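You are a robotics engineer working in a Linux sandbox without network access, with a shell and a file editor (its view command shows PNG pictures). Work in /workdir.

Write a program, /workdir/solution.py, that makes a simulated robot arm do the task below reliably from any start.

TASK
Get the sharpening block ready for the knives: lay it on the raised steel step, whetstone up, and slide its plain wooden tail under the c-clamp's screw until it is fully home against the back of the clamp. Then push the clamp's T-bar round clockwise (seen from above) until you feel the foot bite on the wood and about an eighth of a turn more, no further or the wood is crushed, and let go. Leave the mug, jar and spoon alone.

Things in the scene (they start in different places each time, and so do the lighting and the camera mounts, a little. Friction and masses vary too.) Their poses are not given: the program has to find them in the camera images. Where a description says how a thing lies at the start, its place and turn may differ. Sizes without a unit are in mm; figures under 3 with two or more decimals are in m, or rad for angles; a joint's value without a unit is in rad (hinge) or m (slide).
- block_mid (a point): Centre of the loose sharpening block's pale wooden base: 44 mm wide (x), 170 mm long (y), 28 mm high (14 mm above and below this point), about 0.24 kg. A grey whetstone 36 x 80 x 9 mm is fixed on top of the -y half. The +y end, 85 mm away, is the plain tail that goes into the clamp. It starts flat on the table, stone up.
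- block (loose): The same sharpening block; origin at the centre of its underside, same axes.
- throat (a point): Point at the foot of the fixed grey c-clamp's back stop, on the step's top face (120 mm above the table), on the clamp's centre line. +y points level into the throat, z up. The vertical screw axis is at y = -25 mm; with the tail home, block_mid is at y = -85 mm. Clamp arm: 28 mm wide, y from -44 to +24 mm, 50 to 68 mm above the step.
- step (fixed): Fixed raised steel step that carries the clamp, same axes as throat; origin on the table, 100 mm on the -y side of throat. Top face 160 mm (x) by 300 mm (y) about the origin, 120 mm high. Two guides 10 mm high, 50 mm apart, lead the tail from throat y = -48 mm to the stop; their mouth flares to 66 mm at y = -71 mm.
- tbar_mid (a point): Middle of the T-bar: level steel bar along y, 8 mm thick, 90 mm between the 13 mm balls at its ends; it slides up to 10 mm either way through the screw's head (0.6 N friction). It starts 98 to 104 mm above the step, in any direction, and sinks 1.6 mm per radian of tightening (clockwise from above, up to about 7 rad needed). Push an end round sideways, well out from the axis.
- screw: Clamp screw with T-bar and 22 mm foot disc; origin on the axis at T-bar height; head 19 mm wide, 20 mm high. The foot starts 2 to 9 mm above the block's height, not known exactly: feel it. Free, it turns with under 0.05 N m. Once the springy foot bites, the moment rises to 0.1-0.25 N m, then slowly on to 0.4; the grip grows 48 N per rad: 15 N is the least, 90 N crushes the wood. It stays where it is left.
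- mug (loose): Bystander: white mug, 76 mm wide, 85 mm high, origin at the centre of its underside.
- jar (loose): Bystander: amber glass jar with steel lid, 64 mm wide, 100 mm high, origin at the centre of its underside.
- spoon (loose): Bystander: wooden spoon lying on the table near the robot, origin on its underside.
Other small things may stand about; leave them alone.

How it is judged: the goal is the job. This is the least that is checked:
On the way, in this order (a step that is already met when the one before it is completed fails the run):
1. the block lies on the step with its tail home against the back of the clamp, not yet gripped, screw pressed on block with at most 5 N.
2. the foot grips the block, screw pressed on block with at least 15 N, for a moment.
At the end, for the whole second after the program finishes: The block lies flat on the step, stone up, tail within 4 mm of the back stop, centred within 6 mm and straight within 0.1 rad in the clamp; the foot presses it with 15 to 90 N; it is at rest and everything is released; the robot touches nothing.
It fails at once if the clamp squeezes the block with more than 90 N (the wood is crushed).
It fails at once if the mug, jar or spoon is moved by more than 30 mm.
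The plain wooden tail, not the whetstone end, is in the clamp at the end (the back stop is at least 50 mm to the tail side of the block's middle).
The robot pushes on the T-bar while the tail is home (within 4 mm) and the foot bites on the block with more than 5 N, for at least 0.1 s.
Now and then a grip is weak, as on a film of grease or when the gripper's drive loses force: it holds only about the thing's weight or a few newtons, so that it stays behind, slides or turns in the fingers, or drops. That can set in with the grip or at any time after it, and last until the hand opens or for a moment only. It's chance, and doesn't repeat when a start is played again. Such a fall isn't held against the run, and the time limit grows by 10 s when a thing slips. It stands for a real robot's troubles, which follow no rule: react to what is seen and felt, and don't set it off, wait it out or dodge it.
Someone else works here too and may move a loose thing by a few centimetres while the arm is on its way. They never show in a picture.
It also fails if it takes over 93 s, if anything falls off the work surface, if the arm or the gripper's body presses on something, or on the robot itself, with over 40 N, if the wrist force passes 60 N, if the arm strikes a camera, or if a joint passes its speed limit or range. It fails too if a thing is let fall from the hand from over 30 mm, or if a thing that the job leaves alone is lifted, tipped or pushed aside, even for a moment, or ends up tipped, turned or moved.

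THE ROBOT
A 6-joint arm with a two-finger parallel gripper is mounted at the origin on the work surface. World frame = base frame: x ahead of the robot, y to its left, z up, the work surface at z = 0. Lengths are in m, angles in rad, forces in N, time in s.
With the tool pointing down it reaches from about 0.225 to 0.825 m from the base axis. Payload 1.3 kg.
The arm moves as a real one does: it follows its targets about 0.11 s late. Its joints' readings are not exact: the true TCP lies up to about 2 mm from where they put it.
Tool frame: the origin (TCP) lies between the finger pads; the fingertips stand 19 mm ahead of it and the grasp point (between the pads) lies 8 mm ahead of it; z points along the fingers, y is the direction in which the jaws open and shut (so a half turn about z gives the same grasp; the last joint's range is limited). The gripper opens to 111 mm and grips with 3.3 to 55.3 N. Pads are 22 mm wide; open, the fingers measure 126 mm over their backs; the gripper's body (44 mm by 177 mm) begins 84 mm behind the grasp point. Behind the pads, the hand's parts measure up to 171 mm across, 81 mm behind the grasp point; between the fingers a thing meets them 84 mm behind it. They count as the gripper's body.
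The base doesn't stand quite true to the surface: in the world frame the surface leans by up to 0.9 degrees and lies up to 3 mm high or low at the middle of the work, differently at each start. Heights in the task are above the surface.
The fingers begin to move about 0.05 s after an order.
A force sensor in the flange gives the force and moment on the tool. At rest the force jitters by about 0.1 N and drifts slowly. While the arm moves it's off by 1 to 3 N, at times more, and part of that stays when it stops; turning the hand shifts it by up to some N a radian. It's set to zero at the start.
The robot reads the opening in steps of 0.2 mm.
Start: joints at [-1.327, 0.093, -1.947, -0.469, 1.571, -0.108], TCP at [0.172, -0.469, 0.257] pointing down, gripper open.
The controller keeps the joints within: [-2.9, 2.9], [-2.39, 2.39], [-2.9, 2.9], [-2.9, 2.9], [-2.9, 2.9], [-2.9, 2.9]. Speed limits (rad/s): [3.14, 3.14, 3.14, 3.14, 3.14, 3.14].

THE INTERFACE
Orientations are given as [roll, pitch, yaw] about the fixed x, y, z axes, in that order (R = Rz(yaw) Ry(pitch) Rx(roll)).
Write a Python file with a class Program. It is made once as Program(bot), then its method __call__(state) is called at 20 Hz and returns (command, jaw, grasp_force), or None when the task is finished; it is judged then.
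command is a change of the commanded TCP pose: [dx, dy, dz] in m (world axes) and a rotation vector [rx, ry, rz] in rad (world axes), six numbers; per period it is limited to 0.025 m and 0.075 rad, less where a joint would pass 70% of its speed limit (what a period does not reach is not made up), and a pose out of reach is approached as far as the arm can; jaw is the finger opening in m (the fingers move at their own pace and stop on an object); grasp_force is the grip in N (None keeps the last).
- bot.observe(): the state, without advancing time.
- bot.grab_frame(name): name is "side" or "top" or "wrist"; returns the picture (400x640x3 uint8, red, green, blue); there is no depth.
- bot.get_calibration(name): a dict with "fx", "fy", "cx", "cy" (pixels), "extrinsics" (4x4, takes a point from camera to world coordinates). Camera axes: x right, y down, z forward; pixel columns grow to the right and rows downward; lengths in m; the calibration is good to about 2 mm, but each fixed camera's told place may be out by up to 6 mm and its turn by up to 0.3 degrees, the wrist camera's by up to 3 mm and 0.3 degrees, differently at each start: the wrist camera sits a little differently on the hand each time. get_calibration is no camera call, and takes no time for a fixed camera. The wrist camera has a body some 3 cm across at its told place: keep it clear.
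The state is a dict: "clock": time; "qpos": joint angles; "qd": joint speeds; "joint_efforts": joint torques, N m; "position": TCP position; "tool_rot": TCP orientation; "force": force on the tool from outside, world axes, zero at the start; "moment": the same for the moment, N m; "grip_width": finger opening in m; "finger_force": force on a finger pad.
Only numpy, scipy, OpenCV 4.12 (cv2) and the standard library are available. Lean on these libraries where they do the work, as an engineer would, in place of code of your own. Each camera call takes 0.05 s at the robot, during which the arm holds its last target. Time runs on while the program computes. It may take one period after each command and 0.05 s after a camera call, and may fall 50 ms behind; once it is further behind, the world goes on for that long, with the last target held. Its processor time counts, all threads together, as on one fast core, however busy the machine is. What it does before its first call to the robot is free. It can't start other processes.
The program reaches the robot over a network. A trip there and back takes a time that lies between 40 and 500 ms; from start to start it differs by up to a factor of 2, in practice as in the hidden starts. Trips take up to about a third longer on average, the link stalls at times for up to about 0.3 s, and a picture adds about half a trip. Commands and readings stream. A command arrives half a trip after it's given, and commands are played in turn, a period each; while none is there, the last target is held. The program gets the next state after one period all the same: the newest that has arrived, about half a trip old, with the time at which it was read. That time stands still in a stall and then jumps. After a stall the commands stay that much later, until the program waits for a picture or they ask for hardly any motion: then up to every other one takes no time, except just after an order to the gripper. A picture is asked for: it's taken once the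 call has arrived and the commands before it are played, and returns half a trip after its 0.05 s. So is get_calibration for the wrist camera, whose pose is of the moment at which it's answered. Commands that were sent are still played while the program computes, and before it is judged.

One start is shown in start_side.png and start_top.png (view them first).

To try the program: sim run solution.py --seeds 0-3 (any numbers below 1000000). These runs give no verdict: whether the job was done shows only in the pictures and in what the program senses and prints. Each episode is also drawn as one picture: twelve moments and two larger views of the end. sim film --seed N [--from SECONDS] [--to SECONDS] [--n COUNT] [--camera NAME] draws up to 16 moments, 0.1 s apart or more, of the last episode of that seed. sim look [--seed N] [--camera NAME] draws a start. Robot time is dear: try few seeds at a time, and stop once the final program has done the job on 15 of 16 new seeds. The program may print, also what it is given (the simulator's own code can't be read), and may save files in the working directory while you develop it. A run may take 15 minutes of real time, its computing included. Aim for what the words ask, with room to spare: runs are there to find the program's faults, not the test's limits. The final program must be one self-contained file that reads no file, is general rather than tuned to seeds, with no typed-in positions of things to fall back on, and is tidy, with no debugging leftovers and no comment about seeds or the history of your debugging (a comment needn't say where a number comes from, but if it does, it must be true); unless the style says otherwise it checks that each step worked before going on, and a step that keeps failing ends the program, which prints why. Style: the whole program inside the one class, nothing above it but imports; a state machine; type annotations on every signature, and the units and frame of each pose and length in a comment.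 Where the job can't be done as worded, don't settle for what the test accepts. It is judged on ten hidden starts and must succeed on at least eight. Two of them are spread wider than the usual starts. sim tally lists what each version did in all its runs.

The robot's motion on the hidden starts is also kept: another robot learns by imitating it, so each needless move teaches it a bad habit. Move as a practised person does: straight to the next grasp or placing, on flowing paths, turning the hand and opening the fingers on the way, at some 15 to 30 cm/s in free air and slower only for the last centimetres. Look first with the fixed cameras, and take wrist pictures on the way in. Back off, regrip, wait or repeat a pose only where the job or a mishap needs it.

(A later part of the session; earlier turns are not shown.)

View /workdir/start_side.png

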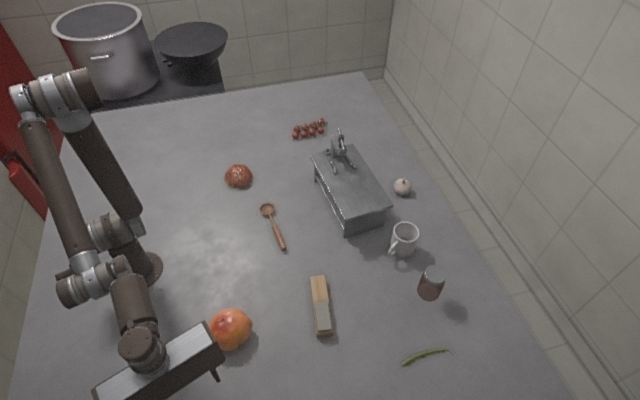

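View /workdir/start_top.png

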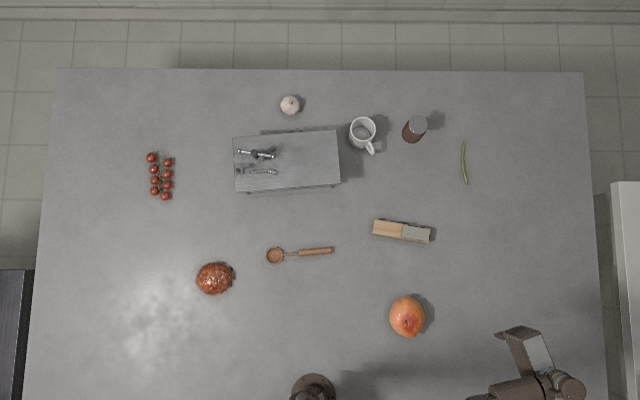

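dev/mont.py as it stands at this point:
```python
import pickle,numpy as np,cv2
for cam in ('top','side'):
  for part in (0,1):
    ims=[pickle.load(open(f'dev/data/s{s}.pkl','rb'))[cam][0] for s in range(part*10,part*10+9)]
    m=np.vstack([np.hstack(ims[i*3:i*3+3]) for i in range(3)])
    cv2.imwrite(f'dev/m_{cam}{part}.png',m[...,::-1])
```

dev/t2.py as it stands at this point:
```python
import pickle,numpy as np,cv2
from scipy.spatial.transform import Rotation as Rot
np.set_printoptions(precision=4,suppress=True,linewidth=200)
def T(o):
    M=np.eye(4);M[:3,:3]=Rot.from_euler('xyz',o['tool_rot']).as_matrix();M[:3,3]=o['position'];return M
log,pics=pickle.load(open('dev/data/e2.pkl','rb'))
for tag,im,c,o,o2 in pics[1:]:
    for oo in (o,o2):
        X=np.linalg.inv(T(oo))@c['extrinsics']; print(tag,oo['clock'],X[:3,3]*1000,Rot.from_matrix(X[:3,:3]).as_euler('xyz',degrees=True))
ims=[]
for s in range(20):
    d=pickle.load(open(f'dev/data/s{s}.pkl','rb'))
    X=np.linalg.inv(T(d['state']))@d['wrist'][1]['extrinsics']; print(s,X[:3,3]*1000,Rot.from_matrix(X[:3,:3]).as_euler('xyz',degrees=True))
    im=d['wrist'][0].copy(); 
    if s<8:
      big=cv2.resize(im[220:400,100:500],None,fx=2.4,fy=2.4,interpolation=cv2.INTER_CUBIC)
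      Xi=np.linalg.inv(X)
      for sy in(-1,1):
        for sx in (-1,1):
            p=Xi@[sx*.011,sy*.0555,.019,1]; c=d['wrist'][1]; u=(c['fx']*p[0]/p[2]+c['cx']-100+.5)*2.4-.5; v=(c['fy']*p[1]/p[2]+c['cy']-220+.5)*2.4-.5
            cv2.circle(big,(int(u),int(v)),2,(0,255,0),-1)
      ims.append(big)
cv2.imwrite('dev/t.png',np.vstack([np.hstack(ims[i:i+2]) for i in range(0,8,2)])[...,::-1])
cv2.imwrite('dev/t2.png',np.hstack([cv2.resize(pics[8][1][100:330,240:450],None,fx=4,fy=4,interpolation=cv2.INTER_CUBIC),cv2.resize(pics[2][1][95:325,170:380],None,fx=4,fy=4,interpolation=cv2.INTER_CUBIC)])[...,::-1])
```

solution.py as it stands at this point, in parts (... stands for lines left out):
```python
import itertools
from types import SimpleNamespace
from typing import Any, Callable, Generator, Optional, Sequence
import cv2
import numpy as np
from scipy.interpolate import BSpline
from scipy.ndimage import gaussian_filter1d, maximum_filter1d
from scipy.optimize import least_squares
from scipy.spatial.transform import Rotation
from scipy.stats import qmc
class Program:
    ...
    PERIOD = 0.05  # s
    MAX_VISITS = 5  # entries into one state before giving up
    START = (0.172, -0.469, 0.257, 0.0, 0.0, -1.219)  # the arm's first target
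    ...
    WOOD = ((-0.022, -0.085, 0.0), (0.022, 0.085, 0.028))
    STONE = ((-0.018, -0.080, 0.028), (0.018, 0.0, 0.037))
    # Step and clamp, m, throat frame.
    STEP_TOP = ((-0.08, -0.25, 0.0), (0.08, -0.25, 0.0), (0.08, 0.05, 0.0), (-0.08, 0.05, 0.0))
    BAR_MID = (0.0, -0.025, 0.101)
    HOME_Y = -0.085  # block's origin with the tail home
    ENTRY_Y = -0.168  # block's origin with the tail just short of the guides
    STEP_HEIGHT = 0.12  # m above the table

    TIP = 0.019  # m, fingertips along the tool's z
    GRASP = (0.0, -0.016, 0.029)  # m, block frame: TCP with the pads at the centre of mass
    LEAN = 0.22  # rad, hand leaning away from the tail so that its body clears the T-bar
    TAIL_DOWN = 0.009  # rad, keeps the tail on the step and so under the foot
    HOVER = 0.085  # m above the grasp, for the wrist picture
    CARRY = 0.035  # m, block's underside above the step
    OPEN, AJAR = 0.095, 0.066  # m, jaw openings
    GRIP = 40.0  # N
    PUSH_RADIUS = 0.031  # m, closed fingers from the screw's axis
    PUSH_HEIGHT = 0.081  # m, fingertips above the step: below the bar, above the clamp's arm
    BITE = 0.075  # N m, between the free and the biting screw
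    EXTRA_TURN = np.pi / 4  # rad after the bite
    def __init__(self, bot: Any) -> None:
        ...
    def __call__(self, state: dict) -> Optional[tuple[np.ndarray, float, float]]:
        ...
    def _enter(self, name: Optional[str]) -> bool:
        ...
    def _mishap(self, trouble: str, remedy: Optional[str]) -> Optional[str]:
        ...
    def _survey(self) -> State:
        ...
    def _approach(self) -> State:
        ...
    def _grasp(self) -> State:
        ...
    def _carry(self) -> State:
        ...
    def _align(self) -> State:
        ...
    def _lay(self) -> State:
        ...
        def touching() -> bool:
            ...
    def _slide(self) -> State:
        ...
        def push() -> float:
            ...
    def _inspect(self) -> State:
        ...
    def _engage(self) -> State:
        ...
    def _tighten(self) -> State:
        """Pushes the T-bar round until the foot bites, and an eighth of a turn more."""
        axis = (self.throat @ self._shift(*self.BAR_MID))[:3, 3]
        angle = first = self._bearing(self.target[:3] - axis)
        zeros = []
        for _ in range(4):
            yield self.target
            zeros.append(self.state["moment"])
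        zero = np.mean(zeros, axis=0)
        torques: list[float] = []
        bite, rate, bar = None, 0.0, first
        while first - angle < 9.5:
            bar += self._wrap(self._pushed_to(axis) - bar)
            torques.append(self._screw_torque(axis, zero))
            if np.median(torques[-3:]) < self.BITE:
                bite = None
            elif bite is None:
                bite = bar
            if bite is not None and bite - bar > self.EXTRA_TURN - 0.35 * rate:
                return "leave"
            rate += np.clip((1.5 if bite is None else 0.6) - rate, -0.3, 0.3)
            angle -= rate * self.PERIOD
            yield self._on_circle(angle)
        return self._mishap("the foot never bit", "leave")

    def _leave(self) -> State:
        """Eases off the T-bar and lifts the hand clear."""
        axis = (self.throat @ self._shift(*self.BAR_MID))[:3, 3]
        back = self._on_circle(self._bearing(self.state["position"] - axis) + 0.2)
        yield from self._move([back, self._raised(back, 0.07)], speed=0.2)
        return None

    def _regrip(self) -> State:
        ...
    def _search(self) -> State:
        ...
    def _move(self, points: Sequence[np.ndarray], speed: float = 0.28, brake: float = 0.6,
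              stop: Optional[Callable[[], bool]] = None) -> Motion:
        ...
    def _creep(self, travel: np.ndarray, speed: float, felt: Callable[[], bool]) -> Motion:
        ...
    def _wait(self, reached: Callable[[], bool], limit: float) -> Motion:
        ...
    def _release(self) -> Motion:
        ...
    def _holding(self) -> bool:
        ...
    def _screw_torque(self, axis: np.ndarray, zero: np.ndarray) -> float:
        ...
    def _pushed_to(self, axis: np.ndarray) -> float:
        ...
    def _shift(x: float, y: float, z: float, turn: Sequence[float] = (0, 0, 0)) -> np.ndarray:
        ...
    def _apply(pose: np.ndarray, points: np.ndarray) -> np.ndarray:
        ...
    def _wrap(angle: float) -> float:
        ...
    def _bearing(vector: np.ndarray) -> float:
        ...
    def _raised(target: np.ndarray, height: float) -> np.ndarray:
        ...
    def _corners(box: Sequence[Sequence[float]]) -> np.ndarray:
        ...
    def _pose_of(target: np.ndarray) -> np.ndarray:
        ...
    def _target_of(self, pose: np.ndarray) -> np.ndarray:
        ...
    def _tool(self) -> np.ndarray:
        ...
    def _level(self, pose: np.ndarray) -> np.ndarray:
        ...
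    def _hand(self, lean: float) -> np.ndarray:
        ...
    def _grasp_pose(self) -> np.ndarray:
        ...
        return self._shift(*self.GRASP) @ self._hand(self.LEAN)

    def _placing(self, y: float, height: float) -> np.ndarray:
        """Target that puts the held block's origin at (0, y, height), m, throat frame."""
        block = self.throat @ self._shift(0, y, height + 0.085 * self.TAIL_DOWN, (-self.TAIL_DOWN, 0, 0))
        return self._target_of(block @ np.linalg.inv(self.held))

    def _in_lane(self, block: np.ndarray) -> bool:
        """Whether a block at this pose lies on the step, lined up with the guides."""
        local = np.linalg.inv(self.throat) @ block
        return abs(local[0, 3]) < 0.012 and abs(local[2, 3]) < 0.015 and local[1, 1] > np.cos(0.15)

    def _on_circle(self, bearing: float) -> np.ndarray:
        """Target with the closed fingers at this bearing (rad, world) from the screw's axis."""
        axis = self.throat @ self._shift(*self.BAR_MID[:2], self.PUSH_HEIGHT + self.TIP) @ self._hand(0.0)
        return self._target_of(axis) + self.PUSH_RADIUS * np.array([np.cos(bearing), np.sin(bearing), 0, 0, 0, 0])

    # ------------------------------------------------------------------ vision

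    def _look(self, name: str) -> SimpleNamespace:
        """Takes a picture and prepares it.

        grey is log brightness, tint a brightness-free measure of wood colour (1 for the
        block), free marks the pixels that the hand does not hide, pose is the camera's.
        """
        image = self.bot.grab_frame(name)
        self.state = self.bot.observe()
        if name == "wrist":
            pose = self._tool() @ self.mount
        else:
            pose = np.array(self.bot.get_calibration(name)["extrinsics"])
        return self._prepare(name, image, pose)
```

```bash
cd /workdir; python3 - <<'E'
s=open('solution.py').read()
s=s[:s.index("    def _look(self")]
s+='''    def _look(self, name: str) -> SimpleNamespace:
        """Takes a picture with the named camera."""
        image = self.bot.grab_frame(name)
        self.state = self.bot.observe()
        if name == "wrist":
            view = self._prepare(image, self.wrist_lens, self._tool() @ self.mount)
            self._mask_hand(view)
            return view
        lens = self.bot.get_calibration(name)
        return self._prepare(image, lens, np.array(lens["extrinsics"]))

    def _wrist_look(self) -> Generator[np.ndarray, None, SimpleNamespace]:
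        """Lets the lagging arm arrive, then takes a wrist picture."""
        for _ in range(2):
            yield self.target
        return self._look("wrist")

    @staticmethod
    def _prepare(image: np.ndarray, lens: dict, pose: np.ndarray) -> SimpleNamespace:
        """Bundles a picture with its camera's pose.

        grey is log brightness, tint the warmth of the colour (0 grey, 1 wood), wood the
        same for the block's hue only, and free is 1 where the hand is not in the way.
        """
        red, green, blue = cv2.split(image.astype(np.float32))
        total = red + green + blue + 30
        warmth = (red - blue) / total / 0.11
        hue = cv2.blur(green - blue, (3, 3)) / np.maximum(cv2.blur(red - blue, (3, 3)), 1)
        wood = np.clip(warmth, 0, 1) * np.clip((hue - 0.3) / 0.12, 0, 1) * np.clip((0.9 - hue) / 0.15, 0, 1)
        return SimpleNamespace(pose=pose, focal=np.array([lens["fx"], lens["fy"]]),
                               centre=np.array([lens["cx"], lens["cy"]]), grey=np.log(total),
                               tint=np.clip(warmth, -0.3, 1.1), wood=wood * np.clip(3 - warmth, 0, 1),
                               free=np.ones(total.shape, np.float32))

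    def _mask_hand(self, view: SimpleNamespace) -> None:
        gap = self.state["grip_width"] / 2
        boxes = [((-0.012, side * gap, -0.075), (0.012, side * (gap + 0.012), 0.021)) for side in (-1, 1)]
        for box in boxes + [((-0.022, -0.09, -0.1), (0.022, 0.09, -0.073))]:  # m, tool frame
            outline = cv2.convexHull(self._project(view, self._tool(), self._corners(box)).astype(np.int32))
            cv2.fillConvexPoly(view.free, outline, 0.0)
        view.free = cv2.erode(view.free, np.ones((5, 5)))

    def _project(self, view: SimpleNamespace, pose: np.ndarray, points: np.ndarray) -> np.ndarray:
        """Pixels of points (m) that are given in the frame of pose."""
        seen = self._apply(np.linalg.inv(view.pose) @ pose, points)
        return seen[..., :2] / seen[..., 2:] * view.focal + view.centre

    def _plan(self, view: SimpleNamespace, layer: np.ndarray, pose: np.ndarray, size: int, cell: float) -> np.ndarray:
        """Resamples a layer onto the xy plane of pose: size cells of cell m, centred on its origin."""
        square = np.float32([[0, 0], [size, 0], [size, size], [0, size]])
        pixels = self._project(view, pose, np.c_[(square - size // 2) * cell, np.zeros(4)])
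        return cv2.warpPerspective(layer, cv2.getPerspectiveTransform(square, np.float32(pixels)), (size, size),
                                   flags=cv2.INTER_LINEAR | cv2.WARP_INVERSE_MAP)

    def _find_step(self, views: Sequence[SimpleNamespace]) -> Optional[np.ndarray]:
        """Pose of the throat, from a search of the arm's reach for the step's top rectangle."""
        size, cell, half = 300, 0.01 / 3, (24, 45)  # cells, m per cell, cells
        best, middle = 0.0, np.eye(4)
        for yaw in np.radians(np.arange(0, 90, 2)):
            plane = self._shift(*self.REACH_MID, self.STEP_HEIGHT, (0, 0, yaw))
            upright = np.zeros((size, size), np.float32)  # > 0 on edges along y, < 0 on edges along x
            for view in views:
                plan = self._plan(view, view.grey, plane, size, cell)
                upright += np.minimum(np.abs(cv2.blur(cv2.Sobel(plan, -1, 1, 0), (1, 5))), 0.4)
                upright -= np.minimum(np.abs(cv2.blur(cv2.Sobel(plan, -1, 0, 1), (5, 1))), 0.4)
            upright = cv2.GaussianBlur(upright, (3, 3), 0)
            for turn, (w, h) in ((0, half), (np.pi / 2, half[::-1])):
                sides = np.sqrt(np.maximum(cv2.blur(upright, (1, 2 * h)), 0))[h:-h]
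                ends = np.sqrt(np.maximum(-cv2.blur(upright, (2 * w, 1)), 0))[:, w:-w]
                _, score, _, at = cv2.minMaxLoc(sides[:, :-2 * w] + sides[:, 2 * w:] + ends[:-2 * h] + ends[2 * h:])
                if score > best:
                    best, middle = score, plane @ self._shift(*(np.add(at, (w, h)) - size // 2) * cell, 0, (0, 0, turn))
        if best < 1.6:
            return None

        def clutter(throat: np.ndarray) -> float:
            plans = [self._plan(view, view.grey, throat @ self._shift(0, -0.02, 0), 40, 0.0025) for view in views]
            return sum(np.abs(cv2.Laplacian(plan, -1)).mean() for plan in plans)

        throat = max((middle @ self._shift(0, 0, 0, (0, 0, turn)) @ self._shift(0, 0.1, 0) for turn in (0, np.pi)),
                     key=clutter)
        fits = [self._fit_step(view, throat, (0.008, 0.008, 0, 0, 0, 0.03))[0] for view in views]
        return self._level(np.mean(fits, axis=0))

    def _find_block(self, view: SimpleNamespace, around: np.ndarray, span: float) -> tuple[np.ndarray, float]:
        """Best pose and its score (about 1 if real) for a level block.

        The search covers a square of span m about the point around (m, world), at its height.
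        """
        cell = 0.003  # m
        size, half = round(span / cell), 14  # cells; half is from the middle to either half's centre
        best, block = -1.0, np.eye(4)
        for yaw in np.radians(np.arange(0, 180, 4)):
            plane = self._shift(*around, (0, 0, yaw))
            plan = self._plan(view, view.wood * view.free, plane @ self._shift(0, 0, 0.03), size, cell)
            face, wide, rimmed, stone = (cv2.boxFilter(plan, -1, box, normalize=False)
                                         for box in ((15, 27), (25, 27), (19, 31), (9, 23)))
            tail = face / 405 - (wide - face) / 270
            head = np.minimum((rimmed - stone) / 382, 0.35) - stone / 207
            for turn, scores in ((0, tail[2 * half:] + head[:-2 * half]), (np.pi, tail[:-2 * half] + head[2 * half:])):
                _, score, _, at = cv2.minMaxLoc(scores)
                if score > best:
                    best, block = score, plane @ self._shift(*(np.add(at, (0, half)) - size // 2) * cell, 0, (0, 0, turn))
        return block, best

    def _find_bar(self, view: SimpleNamespace) -> tuple[float, float]:
        """Bearing (rad, world) of the T-bar and its lead over any other direction."""
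        size, cell = 140, 0.001  # cells, m per cell
        x, y = np.meshgrid(*[np.arange(size) - size // 2] * 2)  # mm, bar along x
        rod = (np.abs(y) <= 5) & (np.abs(x) > 13) & (np.abs(x) < 40)
        flank = (np.abs(y) >= 8) & (np.abs(y) <= 13) & (np.abs(x) > 18) & (np.abs(x) < 36)
        bearings, scores = np.radians(np.arange(0, 180, 3)), []
        for bearing in bearings:
            plane = self._shift(*self._axis(), (0, 0, bearing))
            plan, free = (self._plan(view, layer, plane, size, cell) for layer in (view.grey, view.free))
            along = np.tanh(np.abs(cv2.Sobel(plan, -1, 0, 1))) - np.tanh(np.abs(cv2.Sobel(plan, -1, 1, 0)))
            inside, outside = (np.sum(along[part] * free[part]) / (free[part].sum() + 20) for part in (rod, flank))
            scores.append(inside - max(outside, 0))
        best = np.argmax(scores)
        others = np.abs(np.sin(bearings - bearings[best])) > 0.3
        return bearings[best], scores[best] - np.array(scores)[others].max()

    def _fit_step(self, view: SimpleNamespace, throat: np.ndarray, spread: Sequence[float]) -> tuple[np.ndarray, float]:
        edges = np.stack([self.STEP_TOP, np.roll(self.STEP_TOP, 1, axis=0)], axis=1) + (0, 0.1, 0)
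        middle, support = self._fit(view, lambda pose: edges, throat @ self._shift(0, -0.1, 0), spread, coloured=False)
        return middle @ self._shift(0, 0.1, 0), support

    def _fit_block(self, view: SimpleNamespace, block: np.ndarray, spread: Sequence[float]) -> tuple[np.ndarray, float]:
        def outlines(pose: np.ndarray) -> np.ndarray:
            edges = []
            for box, clockwise in ((self.WOOD, False), (self.STONE, True)):
                corners = self._corners(box)
                pixels = np.float32(self._project(view, pose, corners))
                ring = corners[cv2.convexHull(pixels, clockwise=clockwise, returnPoints=False).ravel()]
                edges.append(np.stack([ring, np.roll(ring, -1, axis=0)], axis=1))
            return np.concatenate(edges)

        return self._fit(view, outlines, block, spread, coloured=True)

    def _check_mount(self, view: SimpleNamespace) -> None:
        """Corrects the wrist camera's place on the hand from the open fingers' outline."""
        gap = self.state["grip_width"] / 2
        edges = []
        for side in (-1, 1):  # m, tool frame: each finger's back and tip, on the camera's side
            tip = (0.011, side * (gap + 0.0071), self.TIP)
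            edges += [(tip, (0.011, side * (gap + 0.0112), -0.046))] + [(tip, (0.011, side * (gap + 0.003), self.TIP))] * 3
        bare = SimpleNamespace(**{**vars(view), "free": np.ones_like(view.free)})
        tool = self._tool()
        seen, support = self._fit(bare, lambda pose: np.array(edges), tool, (0.004, 0.004, 0.003, 0, 0, 0), coloured=False)
        if support > 0.7:
            self.mount = np.linalg.inv(seen) @ view.pose
            view.pose = tool @ self.mount
            self._mask_hand(view)
            self.mount_checked = True

    def _fit(self, view: SimpleNamespace, model: Callable[[np.ndarray], np.ndarray], start: np.ndarray,
             spread: Sequence[float], coloured: bool) -> tuple[np.ndarray, float]:
        """Fits a model's straight edges to a picture.

        model gives the edges' end points (m, own frame) at a pose; spread is how far the pose
        may lie from start (m and rad, own frame). Coloured edges have wood on a known side,
        the others are any change in brightness. Returns the pose and the share of the
        visible edges that the picture bears out.
        """
        spread = np.array(spread)
        change = np.zeros(6)  # in units of spread

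        def moved(amount: np.ndarray) -> np.ndarray:
            return start @ self._shift(*(amount * spread)[:3], (amount * spread)[3:])

        support = 0.0
        for scale in (1.0, 0.4, 0.15, 0.0, 0.0):
            pose = moved(change)
            points, normals = self._edge_pieces(view, pose, model(pose))
            if len(points) < 6:
                return start, 0.0
            pixels = self._project(view, pose, points)
            slopes = np.stack([np.sum((self._project(view, moved(change + 0.01 * unit), points[:, 2]) - pixels[:, 2])
                                      * normals, axis=1) / 0.01 for unit in np.eye(6)], axis=1)
            reach = int(min(scale * np.abs(slopes).sum(axis=1).max(), 70)) + 4
            offsets = np.arange(-reach, reach + 1)
            probe = np.float32(pixels[:, :, None] + offsets[:, None] * normals[:, None, None]).reshape(-1, len(offsets), 2)
            layer, free = (cv2.remap(source, probe, None, cv2.INTER_LINEAR).reshape(len(points), 5, -1)
                           for source in (view.tint if coloured else view.grey, view.free))
            rise = gaussian_filter1d(layer.mean(axis=1), 0.8, axis=1, order=1)
            strength = np.tanh(np.maximum(rise, 0) / 0.2 if coloured else np.abs(rise) / 0.08) * free.min(axis=1)
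            if scale:
                trials = self.samples * scale
                cells = np.clip(np.rint(trials @ slopes.T).astype(int) + reach, 0, 2 * reach)
                wide = gaussian_filter1d(maximum_filter1d(strength, 1 + 2 * (reach // 12), axis=1), 0.7, axis=1)
                scores = wide[np.arange(len(points)), cells].mean(axis=1) - 0.01 * np.sum((change + trials) ** 2, axis=1)
                change = change + trials[np.argmax(scores)] * (spread > 0)
                continue
            peak = np.argmax(strength * np.exp(-(offsets / 4) ** 2), axis=1)
            near = (np.abs(np.arange(len(offsets)) - peak[:, None]) <= 1) * rise ** 4 + 1e-20
            found, weight = near @ offsets / near.sum(axis=1), strength[np.arange(len(points)), peak]
            step = least_squares(lambda d: np.r_[weight * (slopes @ d - found), 0.7 * (change + d)], np.zeros(6),
                                 jac=lambda d: np.r_[weight[:, None] * slopes, 0.7 * np.eye(6)],
                                 loss="cauchy", f_scale=0.7, max_nfev=15).x
            change = change + step
            support = float(np.mean((np.abs(slopes @ step - found) < 1.5) & (weight > 0.2)))
        return moved(change), support

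    def _edge_pieces(self, view: SimpleNamespace, pose: np.ndarray, edges: np.ndarray) -> tuple[np.ndarray, np.ndarray]:
        """Cuts edges into short visible pieces: five points (m, own frame) and a picture normal each."""
        points, normals = [], []
        for ends in edges:
            run = np.diff(self._project(view, pose, ends), axis=0)[0]
            length = np.linalg.norm(run) + 1e-9
            count = int(np.clip(length / 10, 1, 30))
            points.append(np.linspace(*ends, 5 * count + 2)[1:-1].reshape(count, 5, 3))
            normals += [np.array([-run[1], run[0]]) / length] * count
        points = np.concatenate(points)
        visible = cv2.remap(view.free, np.float32(self._project(view, pose, points)), None, cv2.INTER_LINEAR).min(axis=1) > 0.5
        return points[visible], np.array(normals)[visible]
'''
s=s.replace('''    STEP_HEIGHT = 0.12  # m above the table
''','''    STEP_HEIGHT = 0.12  # m above the table
    REACH_MID = (0.525, 0.0)  # m, world: middle of the arm's reach, centre of the searches
''')
s=s.replace('''    def _in_lane(''','''    def _axis(self) -> np.ndarray:
        """The screw's axis at the T-bar's height, m, world frame."""
        return self._apply(self.throat, np.array(self.BAR_MID))

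    def _in_lane(''').replace("axis = (self.throat @ self._shift(*self.BAR_MID))[:3, 3]","axis = self._axis()")
open('solution.py','w').write(s)
E
cat > dev/vis.py <<'E'
import sys,pickle,time,numpy as np,cv2
sys.path.insert(0,'/workdir')
from solution import Program
from scipy.spatial.transform import Rotation as Rot
np.set_printoptions(precision=1,suppress=True,linewidth=200)
def fmt(T): return str(np.r_[T[:3,3]*1000,Rot.from_matrix(T[:3,:3]).as_euler('xyz',degrees=True)])
def draw(P,im,view,pose,edges,col):
    for e in edges:
        for p in P._project(view,pose,np.linspace(e[0],e[1],25)):
            if np.abs(p).max()<2000: cv2.circle(im,(int(round((p[0]+.5)*im.shape[1]/640-.5)),int(round((p[1]+.5)*im.shape[1]/640-.5))),1,col,-1)
def boxe(P,b):
    c=P._corners(b); return [(c[i],c[j]) for i in range(8) for j in range(i) if (c[i]!=c[j]).sum()==1]
def stepe(P): return list(zip(np.array(P.STEP_TOP),np.roll(P.STEP_TOP,1,0)))
E
cat > dev/t4.py <<'E'
from vis import *
P=Program(None)
for s in range(20):
    d=pickle.load(open(f'dev/data/s{s}.pkl','rb'))
    t=time.time();vs=[P._prepare(d[c][0],d[c][1],d[c][1]['extrinsics']) for c in('top','side')]
    th=P._find_step(vs);t1=time.time()-t
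    o=[P._find_block(v,np.r_[P.REACH_MID,0],1.0) for v in vs]
    print(s,fmt(th),round(t1,2),round(time.time()-t,2),*[fmt(b)+' %.2f'%sc for b,sc in o])
log,pics=pickle.load(open('dev/data/e2.pkl','rb'))
vs=[P._prepare(i,c,c['extrinsics']) for i,c in pics[0][1]]; P.throat=P._find_step(vs); b=P._find_block(vs[0],np.r_[P.REACH_MID,0],1.0)[0]
print(fmt(P.throat),fmt(b))
ims=[]
for tag,im,c,o,o2 in pics[2:]:
    P.state=o
    if tag=='hover': P.mount=np.linalg.inv(P._tool())@c['extrinsics']; print(fmt(P.mount))
    v=P._prepare(im,c,P._tool()@P.mount); P._mask_hand(v); big=cv2.resize(im,None,fx=1.5,fy=1.5,interpolation=cv2.INTER_CUBIC)
    t=time.time()
    if tag=='hover':
        P._check_mount(v); print(fmt(P.mount)); b,sc=P._find_block(v,b[:3,3],.3); print(fmt(b),sc)
    if tag in('over','down'): b=P._tool()@held
    if tag.startswith('bar'): print(P._find_bar(v))
    b,su=P._fit_block(v,b,(.006,.006,.008,.03,.015,.03)); held=np.linalg.inv(P._tool())@b; print(tag,'block',fmt(b),su,fmt(held))
    for bx in(P.WOOD,P.STONE): draw(P,big,v,b,boxe(P,bx),(0,255,0))
    if tag in('over','down','bar','bar2'):
        th,su=P._fit_step(v,P.throat,(.012,.012,.008,.015,.015,.03)); print('  step',fmt(th),su); draw(P,big,v,th,stepe(P),(255,0,0)); P.throat=P._level(th)
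    print(time.time()-t)
    big[cv2.resize(v.free,None,fx=1.5,fy=1.5)<.5,2]=150
    if tag!='down': ims.append(big)
cv2.imwrite('dev/t.png',np.vstack([np.hstack(ims[i:i+2]) for i in range(0,6,2)])[...,::-1])
E
python3 dev/t4.py
```

View /workdir/dev/t.png

```text
0 [535.9 206.2 120.    0.    0.  -13.9] 0.24 0.4 [ 584.3 -189.1    0.     0.     0.    20. ] 0.79 [ 579.5 -191.9    0.     0.     0.    28. ] 0.73
1 [455.7 263.6 120.    0.    0.   12.7] 0.19 0.35 [ 408.9 -146.5    0.     0.     0.     4. ] 0.76 [ 410.1 -152.5    0.     0.     0.     8. ] 0.86
2 [673.3 225.4 120.    0.    0.  -11.9] 0.21 0.37 [ 425.7 -335.7    0.     0.     0.   -36. ] 0.86 [ 435.1 -335.8    0.     0.     0.   -40. ] 0.99
3 [469.9 205.2 120.    0.    0.    2.4] 0.19 0.32 [ 369. -228.    0.    0.    0.    0.] 0.75 [ 372. -228.    0.    0.    0.    0.] 0.87
4 [649.  303.4 120.    0.    0.  -12.2] 0.2 0.38 [ 481.8 -329.1    0.     0.     0.   -20. ] 0.88 [ 485.1 -335.     0.     0.     0.   -16. ] 0.95
5 [672.8 178.9 120.    0.    0.   -7.4] 0.21 0.38 [ 561.9 -179.4    0.     0.     0.   -20. ] 0.66 [ 561.9 -179.4    0.     0.     0.   -20. ] 0.77
6 [560.8 283.4 120.    0.    0.   -3.7] 0.19 0.39 [ 350.7    9.3    0.     0.     0.  -164. ] 0.64 [ 548.8 -219.8    0.     0.     0.   -12. ] 0.98
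7 [634.  158.8 120.    0.    0.   -7.6] 0.21 0.37 [ 501.5 -149.1    0.     0.     0.  -168. ] 0.85 [ 514.5 -224.6    0.     0.     0.    16. ] 0.85
8 [570.9 166.1 120.    0.    0.    8. ] 0.19 0.36 [ 532.6 -161.6    0.     0.     0.   172. ] 0.67 [ 519.8 -246.2    0.     0.     0.    -4. ] 0.75
9 [648.1 112.7 120.    0.    0.    8.1] 0.23 0.41 [ 550.6 -120.3    0.     0.     0.    12. ] 0.73 [ 537.9 -121.1    0.     0.     0.    16. ] 0.69
10 [531.6 120.5 120.    0.    0.  -10.2] 0.21 0.35 [ 534.  -325.1    0.     0.     0.    16. ] 0.76 [ 536.6 -321.4    0.     0.     0.    20. ] 0.85
11 [483.7 316.4 120.    0.    0.  -13.2] 0.15 0.32 [327.8 -60.8   0.    0.    0.  148. ] 0.76 [ 552.2 -131.5    0.     0.     0.   -12. ] 0.85
12 [634.3 166.1 120.    0.    0.   -9.2] 0.2 0.36 [ 426.8 -200.6    0.     0.     0.    -4. ] 0.77 [ 423.4 -206.4    0.     0.     0.    -4. ] 0.86
13 [618.3 282.1 120.    0.    0.   -7.1] 0.19 0.36 [ 623.6 -238.5    0.     0.     0.   148. ] 0.70 [ 616.7 -249.2    0.     0.     0.   152. ] 0.77
14 [532.4 248.7 120.    0.    0.   10.3] 0.2 0.35 [ 408.1 -150.6    0.     0.     0.    24. ] 0.76 [ 406.7 -154.6    0.     0.     0.    28. ] 0.79
15 [545.7 260.1 120.    0.    0.  -13.2] 0.2 0.37 [ 536.9 -342.     0.     0.     0.     4. ] 0.69 [ 531.5 -351.4    0.     0.     0.     4. ] 0.84
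16 [478.7 244.  120.    0.    0.   -4.4] 0.2 0.36 [ 496. -258.    0.    0.    0.   16.] 0.76 [ 477.4 -182.2    0.     0.     0.  -164. ] 0.78
17 [557.3 291.6 120.    0.    0.   -3.9] 0.2 0.38 [ 402.6 -292.9    0.     0.     0.     8. ] 0.85 [ 407.2 -304.4    0.     0.     0.     8. ] 0.94
18 [675.7 195.6 120.    0.    0.  -12. ] 0.19 0.36 [ 585. -234.    0.    0.    0.    0.] 0.72 [ 583.4 -233.5    0.     0.     0.     4. ] 0.84
19 [599.4 138.9 120.    0.    0.  -12.5] 0.18 0.34 [ 604.6 -264.5    0.     0.     0.     8. ] 0.77 [ 601.2 -272.1    0.     0.     0.    12. ] 0.74
[673.3 225.4 120.    0.    0.  -11.9] [ 425.7 -335.7    0.     0.     0.   -36. ]
[  83.1   19.  -146.   -16.8    0.1   90. ]
[  85.5   17.9 -148.   -16.8    0.1   90. ]
[ 439.1 -343.1    0.     0.     0.   -40. ] 1.223444938659668
hover block [ 440.7 -343.6   -2.3    0.2    0.9  -39.2] 0.9761904761904762 [ -6.   -9.4 117.  167.7  -1.  -90.7]
0.05167126655578613
low block [ 441.5 -344.6   -4.1   -0.3    1.4  -39.2] 0.7171717171717171 [ -5.7 -10.5  39.  167.1  -1.6 -90.5]
0.030448198318481445
held block [ 434.  -337.7   -3.5   -0.4    0.9  -40.6] 0.7671232876712328 [ -6.    0.   38.7 166.9  -0.8 -89.2]
0.028655290603637695
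over block [636.4  58.4 133.2  -0.    0.7 -12.8] 0.9857142857142858 [ -6.6   0.3  39.8 167.3  -0.5 -89. ]
  step [667.4 226.  121.5   1.2   0.9 -11.9] 0.8333333333333334
0.03758430480957031
down block [639.3  56.  120.5  -0.9   0.3 -13.1] 0.8591549295774648 [ -5.5   0.4  39.1 166.2  -0.7 -88.8]
  step [667.3 225.7 121.5   1.1   0.6 -11.9] 0.8421052631578947
0.0355374813079834
(np.float64(0.2617993877991494), np.float32(0.29686812))
bar block [636.7  56.5 125.6   0.1   2.7 -13.1] 0.8793103448275862 [ 105.8   -0.1  154.8 -179.9   -2.7  -88.9]
  step [665.6 227.  116.6   0.7   0.  -11.8] 0.9836065573770492
0.05976581573486328
(np.float64(0.20943951023931956), np.float32(0.34973925))
bar2 block [637.2  58.3 132.9   0.1   2.7 -12.9] 1.0 [ 149.4   31.8  137.5 -179.9   -2.7  -89. ]
  step [665.3 226.5 116.3   0.6   3.6 -11.7] 0.9433962264150944
0.05920720100402832
```

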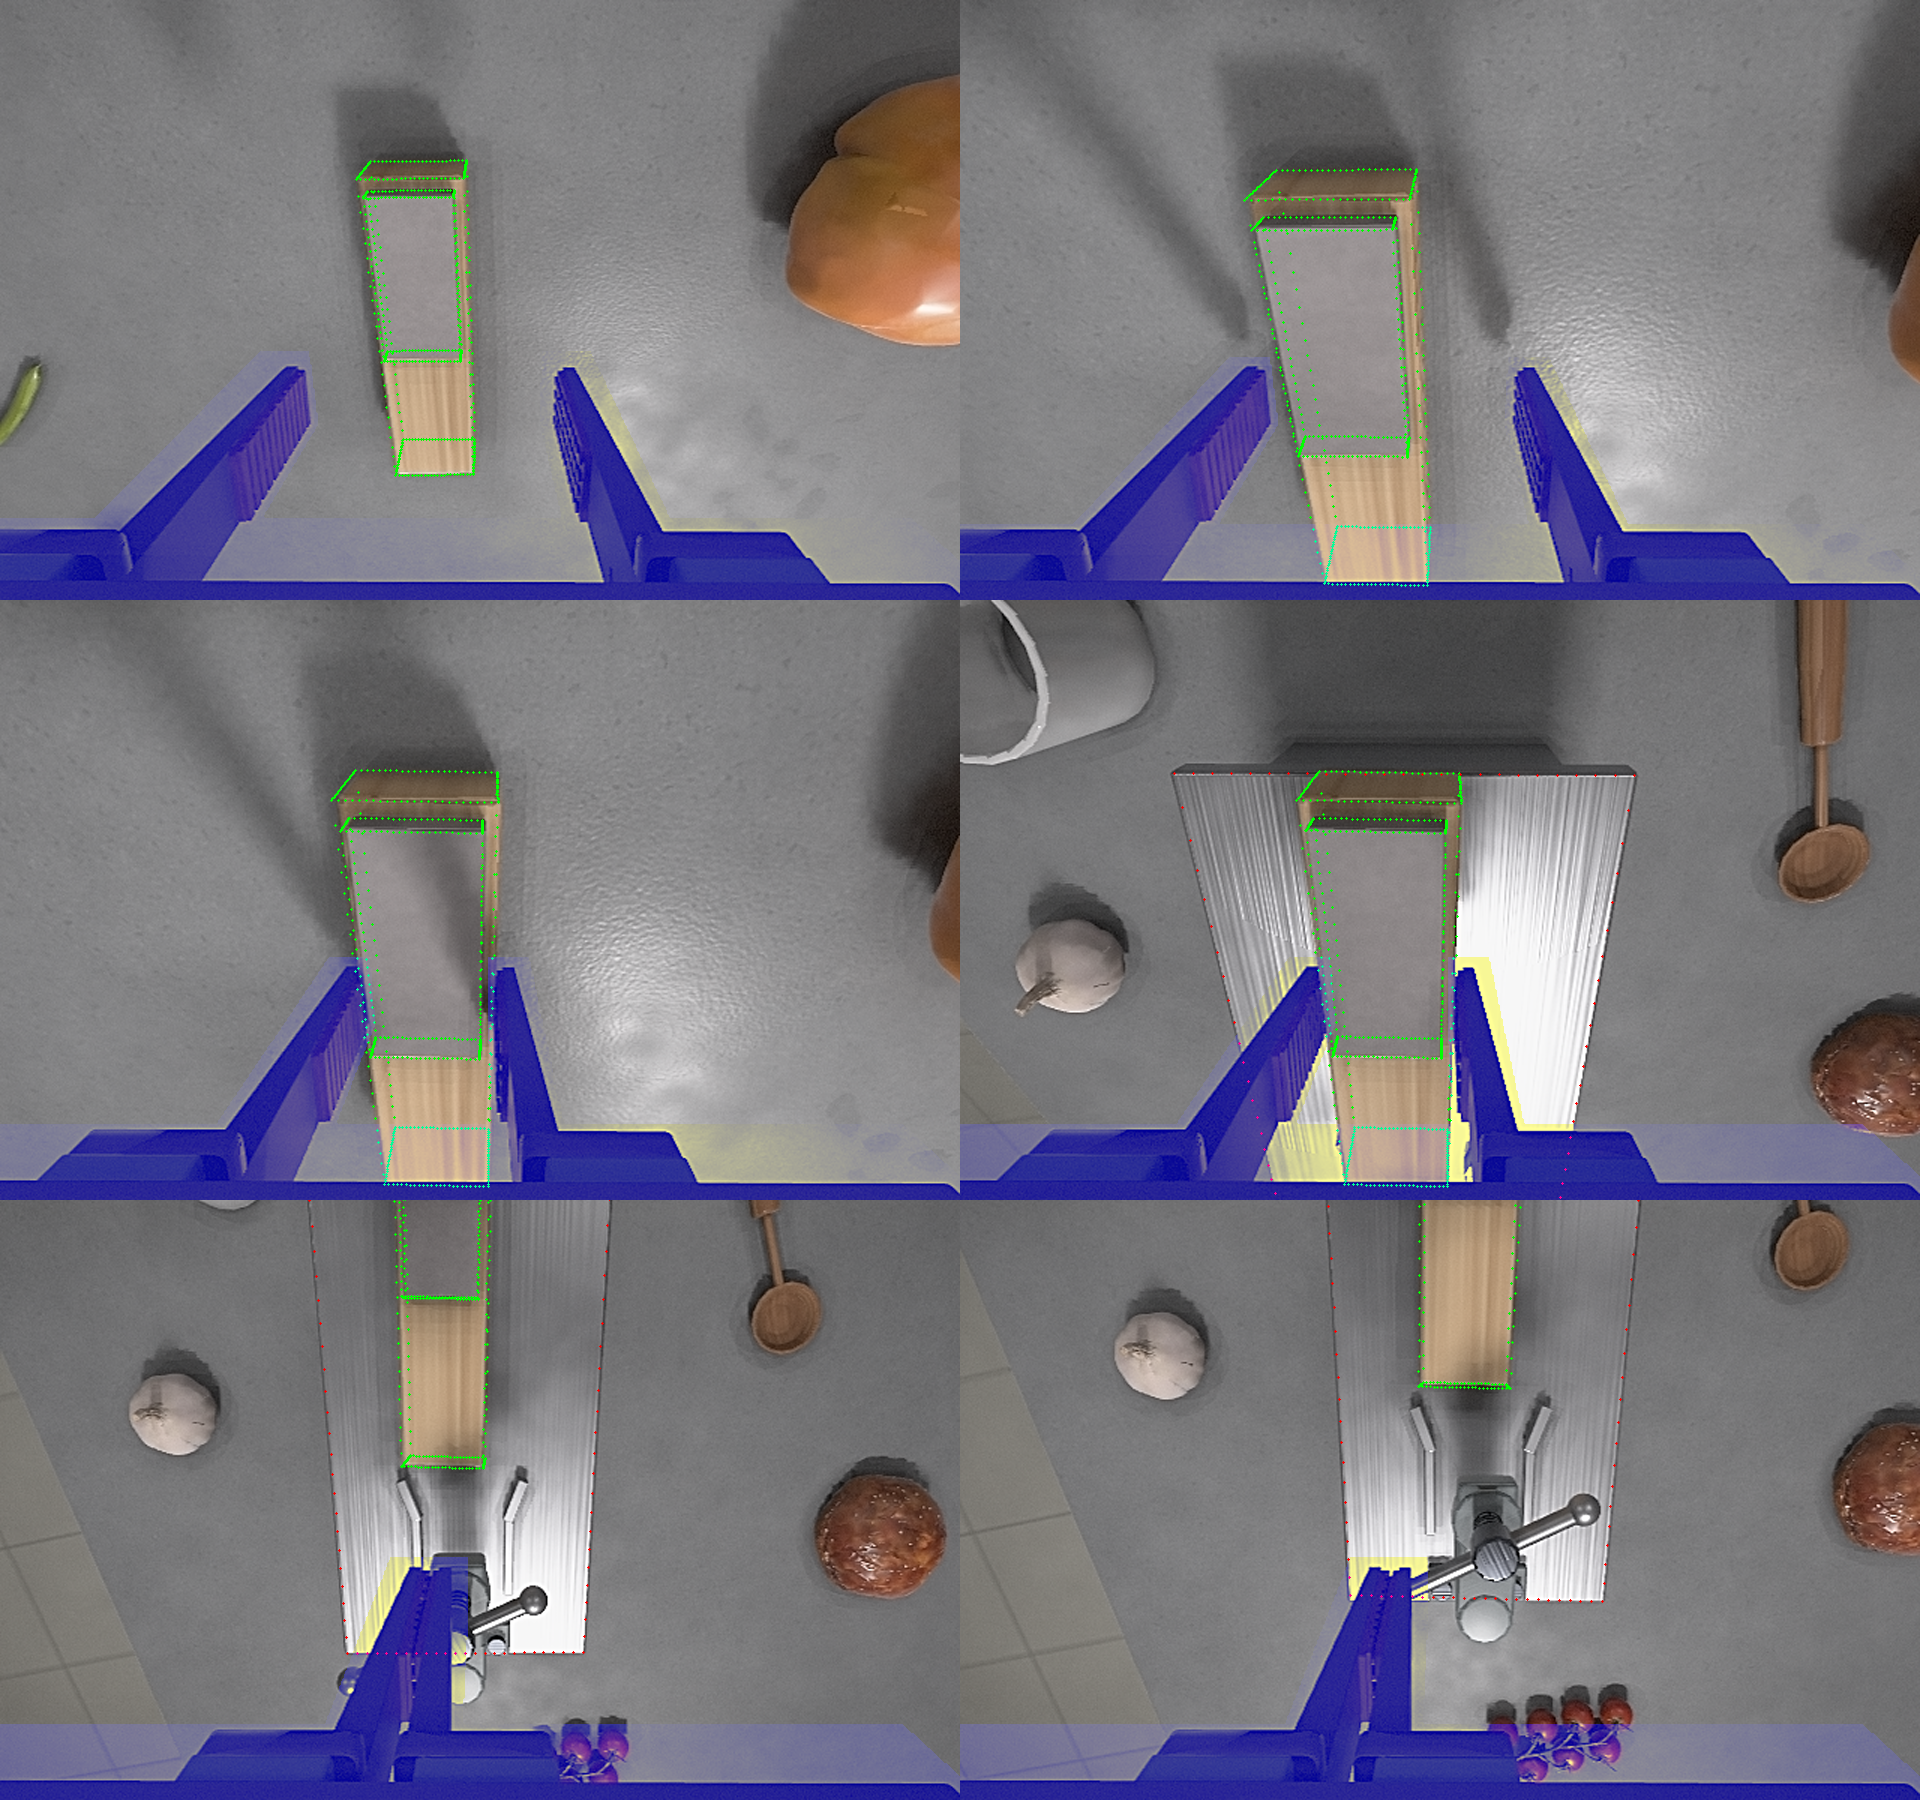

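```bash
cd /workdir; python3 - <<'E'
s=open('solution.py').read()
s=s.replace('''        red, green, blue = cv2.split(image.astype(np.float32))
''','''        colour = image.astype(np.float32)
        sparse = colour[::8, ::8].reshape(-1, 3) + 1
        light = np.median(sparse / sparse.mean(axis=1, keepdims=True), axis=0)  # most of the scene is grey
        red, green, blue = cv2.split(colour / light ** 0.5)
''')
open('solution.py','w').write(s)
E
cat > dev/t5.py <<'E'
from vis import *
P=Program(None)
for s in range(20):
    d=pickle.load(open(f'dev/data/s{s}.pkl','rb'))
    vs=[P._prepare(d[c][0],d[c][1],d[c][1]['extrinsics']) for c in('top','side')]
    out=''
    for v,c in zip(vs,('top','side')):
        b,sc=P._find_block(v,np.r_[P.REACH_MID,0],1.0)
        r=[P._fit_block(v,b@f,(.006,.006,0,0,0,.08))[1] for f in(np.eye(4),P._shift(0,.085,0,(0,0,np.pi)))]
        u=P._project(v,b,np.array([0,.045,.028])).astype(int); col=np.median(d[c][0][u[1]-2:u[1]+3,u[0]-2:u[0]+3].reshape(-1,3),0); bg=np.median(d[c][0][150:350,200:500].reshape(-1,3),0)
        out+=f'{fmt(b)} {sc:.2f} {r[0]:.2f} {r[1]:.2f} {col} {bg} {v.wood[u[1],u[0]]:.1f} |'
    print(s,out)
E
python3 dev/t5.py
```

```text
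0 [ 584.3 -189.1    0.     0.     0.    20. ] 0.78 0.55 0.36 [154. 129. 108.] [114. 115. 114.] 1.0 |[ 578.1 -193.1    0.     0.     0.    24. ] 0.76 0.77 0.36 [183. 153. 126.] [137. 138. 138.] 1.0 |
1 [ 408.7 -143.5    0.     0.     0.     4. ] 0.84 0.77 0.35 [208. 180. 148.] [133. 128. 128.] 0.9 |[ 410.1 -152.5    0.     0.     0.     8. ] 0.92 0.59 0.30 [218. 187. 151.] [138. 134. 136.] 1.0 |
2 [ 427.4 -333.3    0.     0.     0.   -36. ] 0.89 0.59 0.36 [169. 142. 114.] [115. 112. 110.] 1.0 |[ 435.1 -335.8    0.     0.     0.   -40. ] 1.00 0.69 0.36 [182. 157. 127.] [131. 130. 129.] 1.0 |
3 [ 369. -228.    0.    0.    0.    0.] 0.76 0.64 0.50 [171. 148. 122.] [121. 120. 122.] 0.9 |[ 372. -228.    0.    0.    0.    0.] 0.94 0.68 0.41 [190. 163. 135.] [140. 138. 142.] 0.9 |
4 [ 481.8 -329.1    0.     0.     0.   -20. ] 0.87 0.59 0.32 [164. 139. 114.] [129. 128. 129.] 1.0 |[ 485.1 -335.     0.     0.     0.   -16. ] 0.90 0.73 0.32 [169. 142. 116.] [133. 135. 137.] 1.0 |
5 [ 561.9 -179.4    0.     0.     0.   -20. ] 0.64 0.55 0.32 [178. 156. 129.] [129. 125. 126.] 0.9 |[ 561.9 -179.4    0.     0.     0.   -20. ] 0.75 0.68 0.35 [194. 172. 143.] [141. 139. 140.] 0.8 |
6 [ 547.  -228.6    0.     0.     0.   -12. ] 0.78 0.55 0.27 [145. 123. 101.] [120. 118. 115.] 0.9 |[ 548.8 -219.8    0.     0.     0.   -12. ] 0.97 0.73 0.32 [163. 138. 112.] [126. 127. 127.] 1.0 |
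7 [ 518.2 -226.7    0.     0.     0.    16. ] 0.81 0.68 0.36 [177. 149. 122.] [128. 125. 127.] 1.0 |[ 514.5 -224.6    0.     0.     0.    16. ] 0.86 0.77 0.32 [195. 166. 135.] [145. 144. 147.] 1.0 |
8 [ 528.9 -159.7    0.     0.     0.   176. ] 0.67 0.41 0.45 [196. 166. 138.] [130. 129. 127.] 1.0 |[ 525.3 -168.4    0.     0.     0.   176. ] 0.74 0.32 0.73 [148. 124. 100.] [94. 95. 96.] 1.0 |
9 [ 547.6 -120.9    0.     0.     0.    12. ] 0.82 0.64 0.32 [161. 134. 110.] [121. 119. 115.] 1.0 |[ 537.1 -118.3    0.     0.     0.    16. ] 0.81 0.73 0.25 [186. 156. 129.] [142. 139. 135.] 1.0 |
10 [ 533.1 -322.2    0.     0.     0.    16. ] 0.77 0.59 0.27 [181. 154. 127.] [133. 131. 131.] 1.0 |[ 535.6 -318.6    0.     0.     0.    20. ] 0.84 0.77 0.41 [189. 163. 135.] [136. 134. 136.] 0.9 |
11 [ 542.2 -136.     0.     0.     0.   -16. ] 0.72 0.50 0.27 [195. 164. 134.] [138. 137. 132.] 1.0 |[ 549.3 -130.9    0.     0.     0.   -12. ] 0.87 0.60 0.30 [217. 184. 152.] [149. 150. 147.] 0.9 |
12 [ 426.8 -200.6    0.     0.     0.    -4. ] 0.77 0.68 0.36 [165. 141. 117.] [128. 129. 127.] 0.9 |[ 423.4 -206.4    0.     0.     0.    -4. ] 0.88 0.77 0.32 [179. 151. 122.] [141. 142. 141.] 1.0 |
13 [ 622.4 -238.6    0.     0.     0.   152. ] 0.69 0.41 0.82 [162. 139. 113.] [125. 125. 123.] 1.0 |[ 577.5 -316.7    0.     0.     0.   -28. ] 0.80 0.77 0.36 [191. 164. 132.] [147. 147. 144.] 1.0 |
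14 [ 406.9 -147.8    0.     0.     0.    24. ] 0.80 0.59 0.41 [161. 138. 113.] [127. 122. 119.] 0.9 |[ 405.5 -158.7    0.     0.     0.    28. ] 0.80 0.73 0.36 [198. 172. 142.] [158. 153. 151.] 0.9 |
15 [ 536.9 -342.     0.     0.     0.     4. ] 0.65 0.64 0.36 [170. 150. 126.] [125. 125. 121.] 0.8 |[ 531.5 -351.4    0.     0.     0.     4. ] 0.91 0.73 0.32 [183. 157. 127.] [133. 134. 130.] 0.9 |
16 [ 495.2 -255.1    0.     0.     0.    16. ] 0.81 0.55 0.27 [163. 142. 115.] [123. 124. 120.] 1.0 |[ 504.1 -255.6    0.     0.     0.    24. ] 0.81 0.88 0.36 [179. 153. 119.] [138. 141. 136.] 1.0 |
17 [ 402.6 -292.9    0.     0.     0.     8. ] 0.82 0.55 0.36 [173. 149. 125.] [131. 128. 127.] 0.9 |[ 407.2 -304.4    0.     0.     0.     8. ] 0.91 0.81 0.36 [190. 165. 139.] [143. 142. 142.] 0.9 |
18 [ 585. -234.    0.    0.    0.    0.] 0.73 0.64 0.27 [159. 139. 114.] [134. 133. 131.] 0.9 |[ 580.4 -233.7    0.     0.     0.     4. ] 0.86 0.73 0.23 [166. 145. 115.] [129. 129. 128.] 0.9 |
19 [ 604.2 -261.5    0.     0.     0.     8. ] 0.78 0.77 0.41 [169. 143. 119.] [120. 119. 117.] 1.0 |[ 601.2 -272.1    0.     0.     0.    12. ] 0.86 0.77 0.36 [192. 160. 128.] [134. 134. 132.] 1.0 |
```

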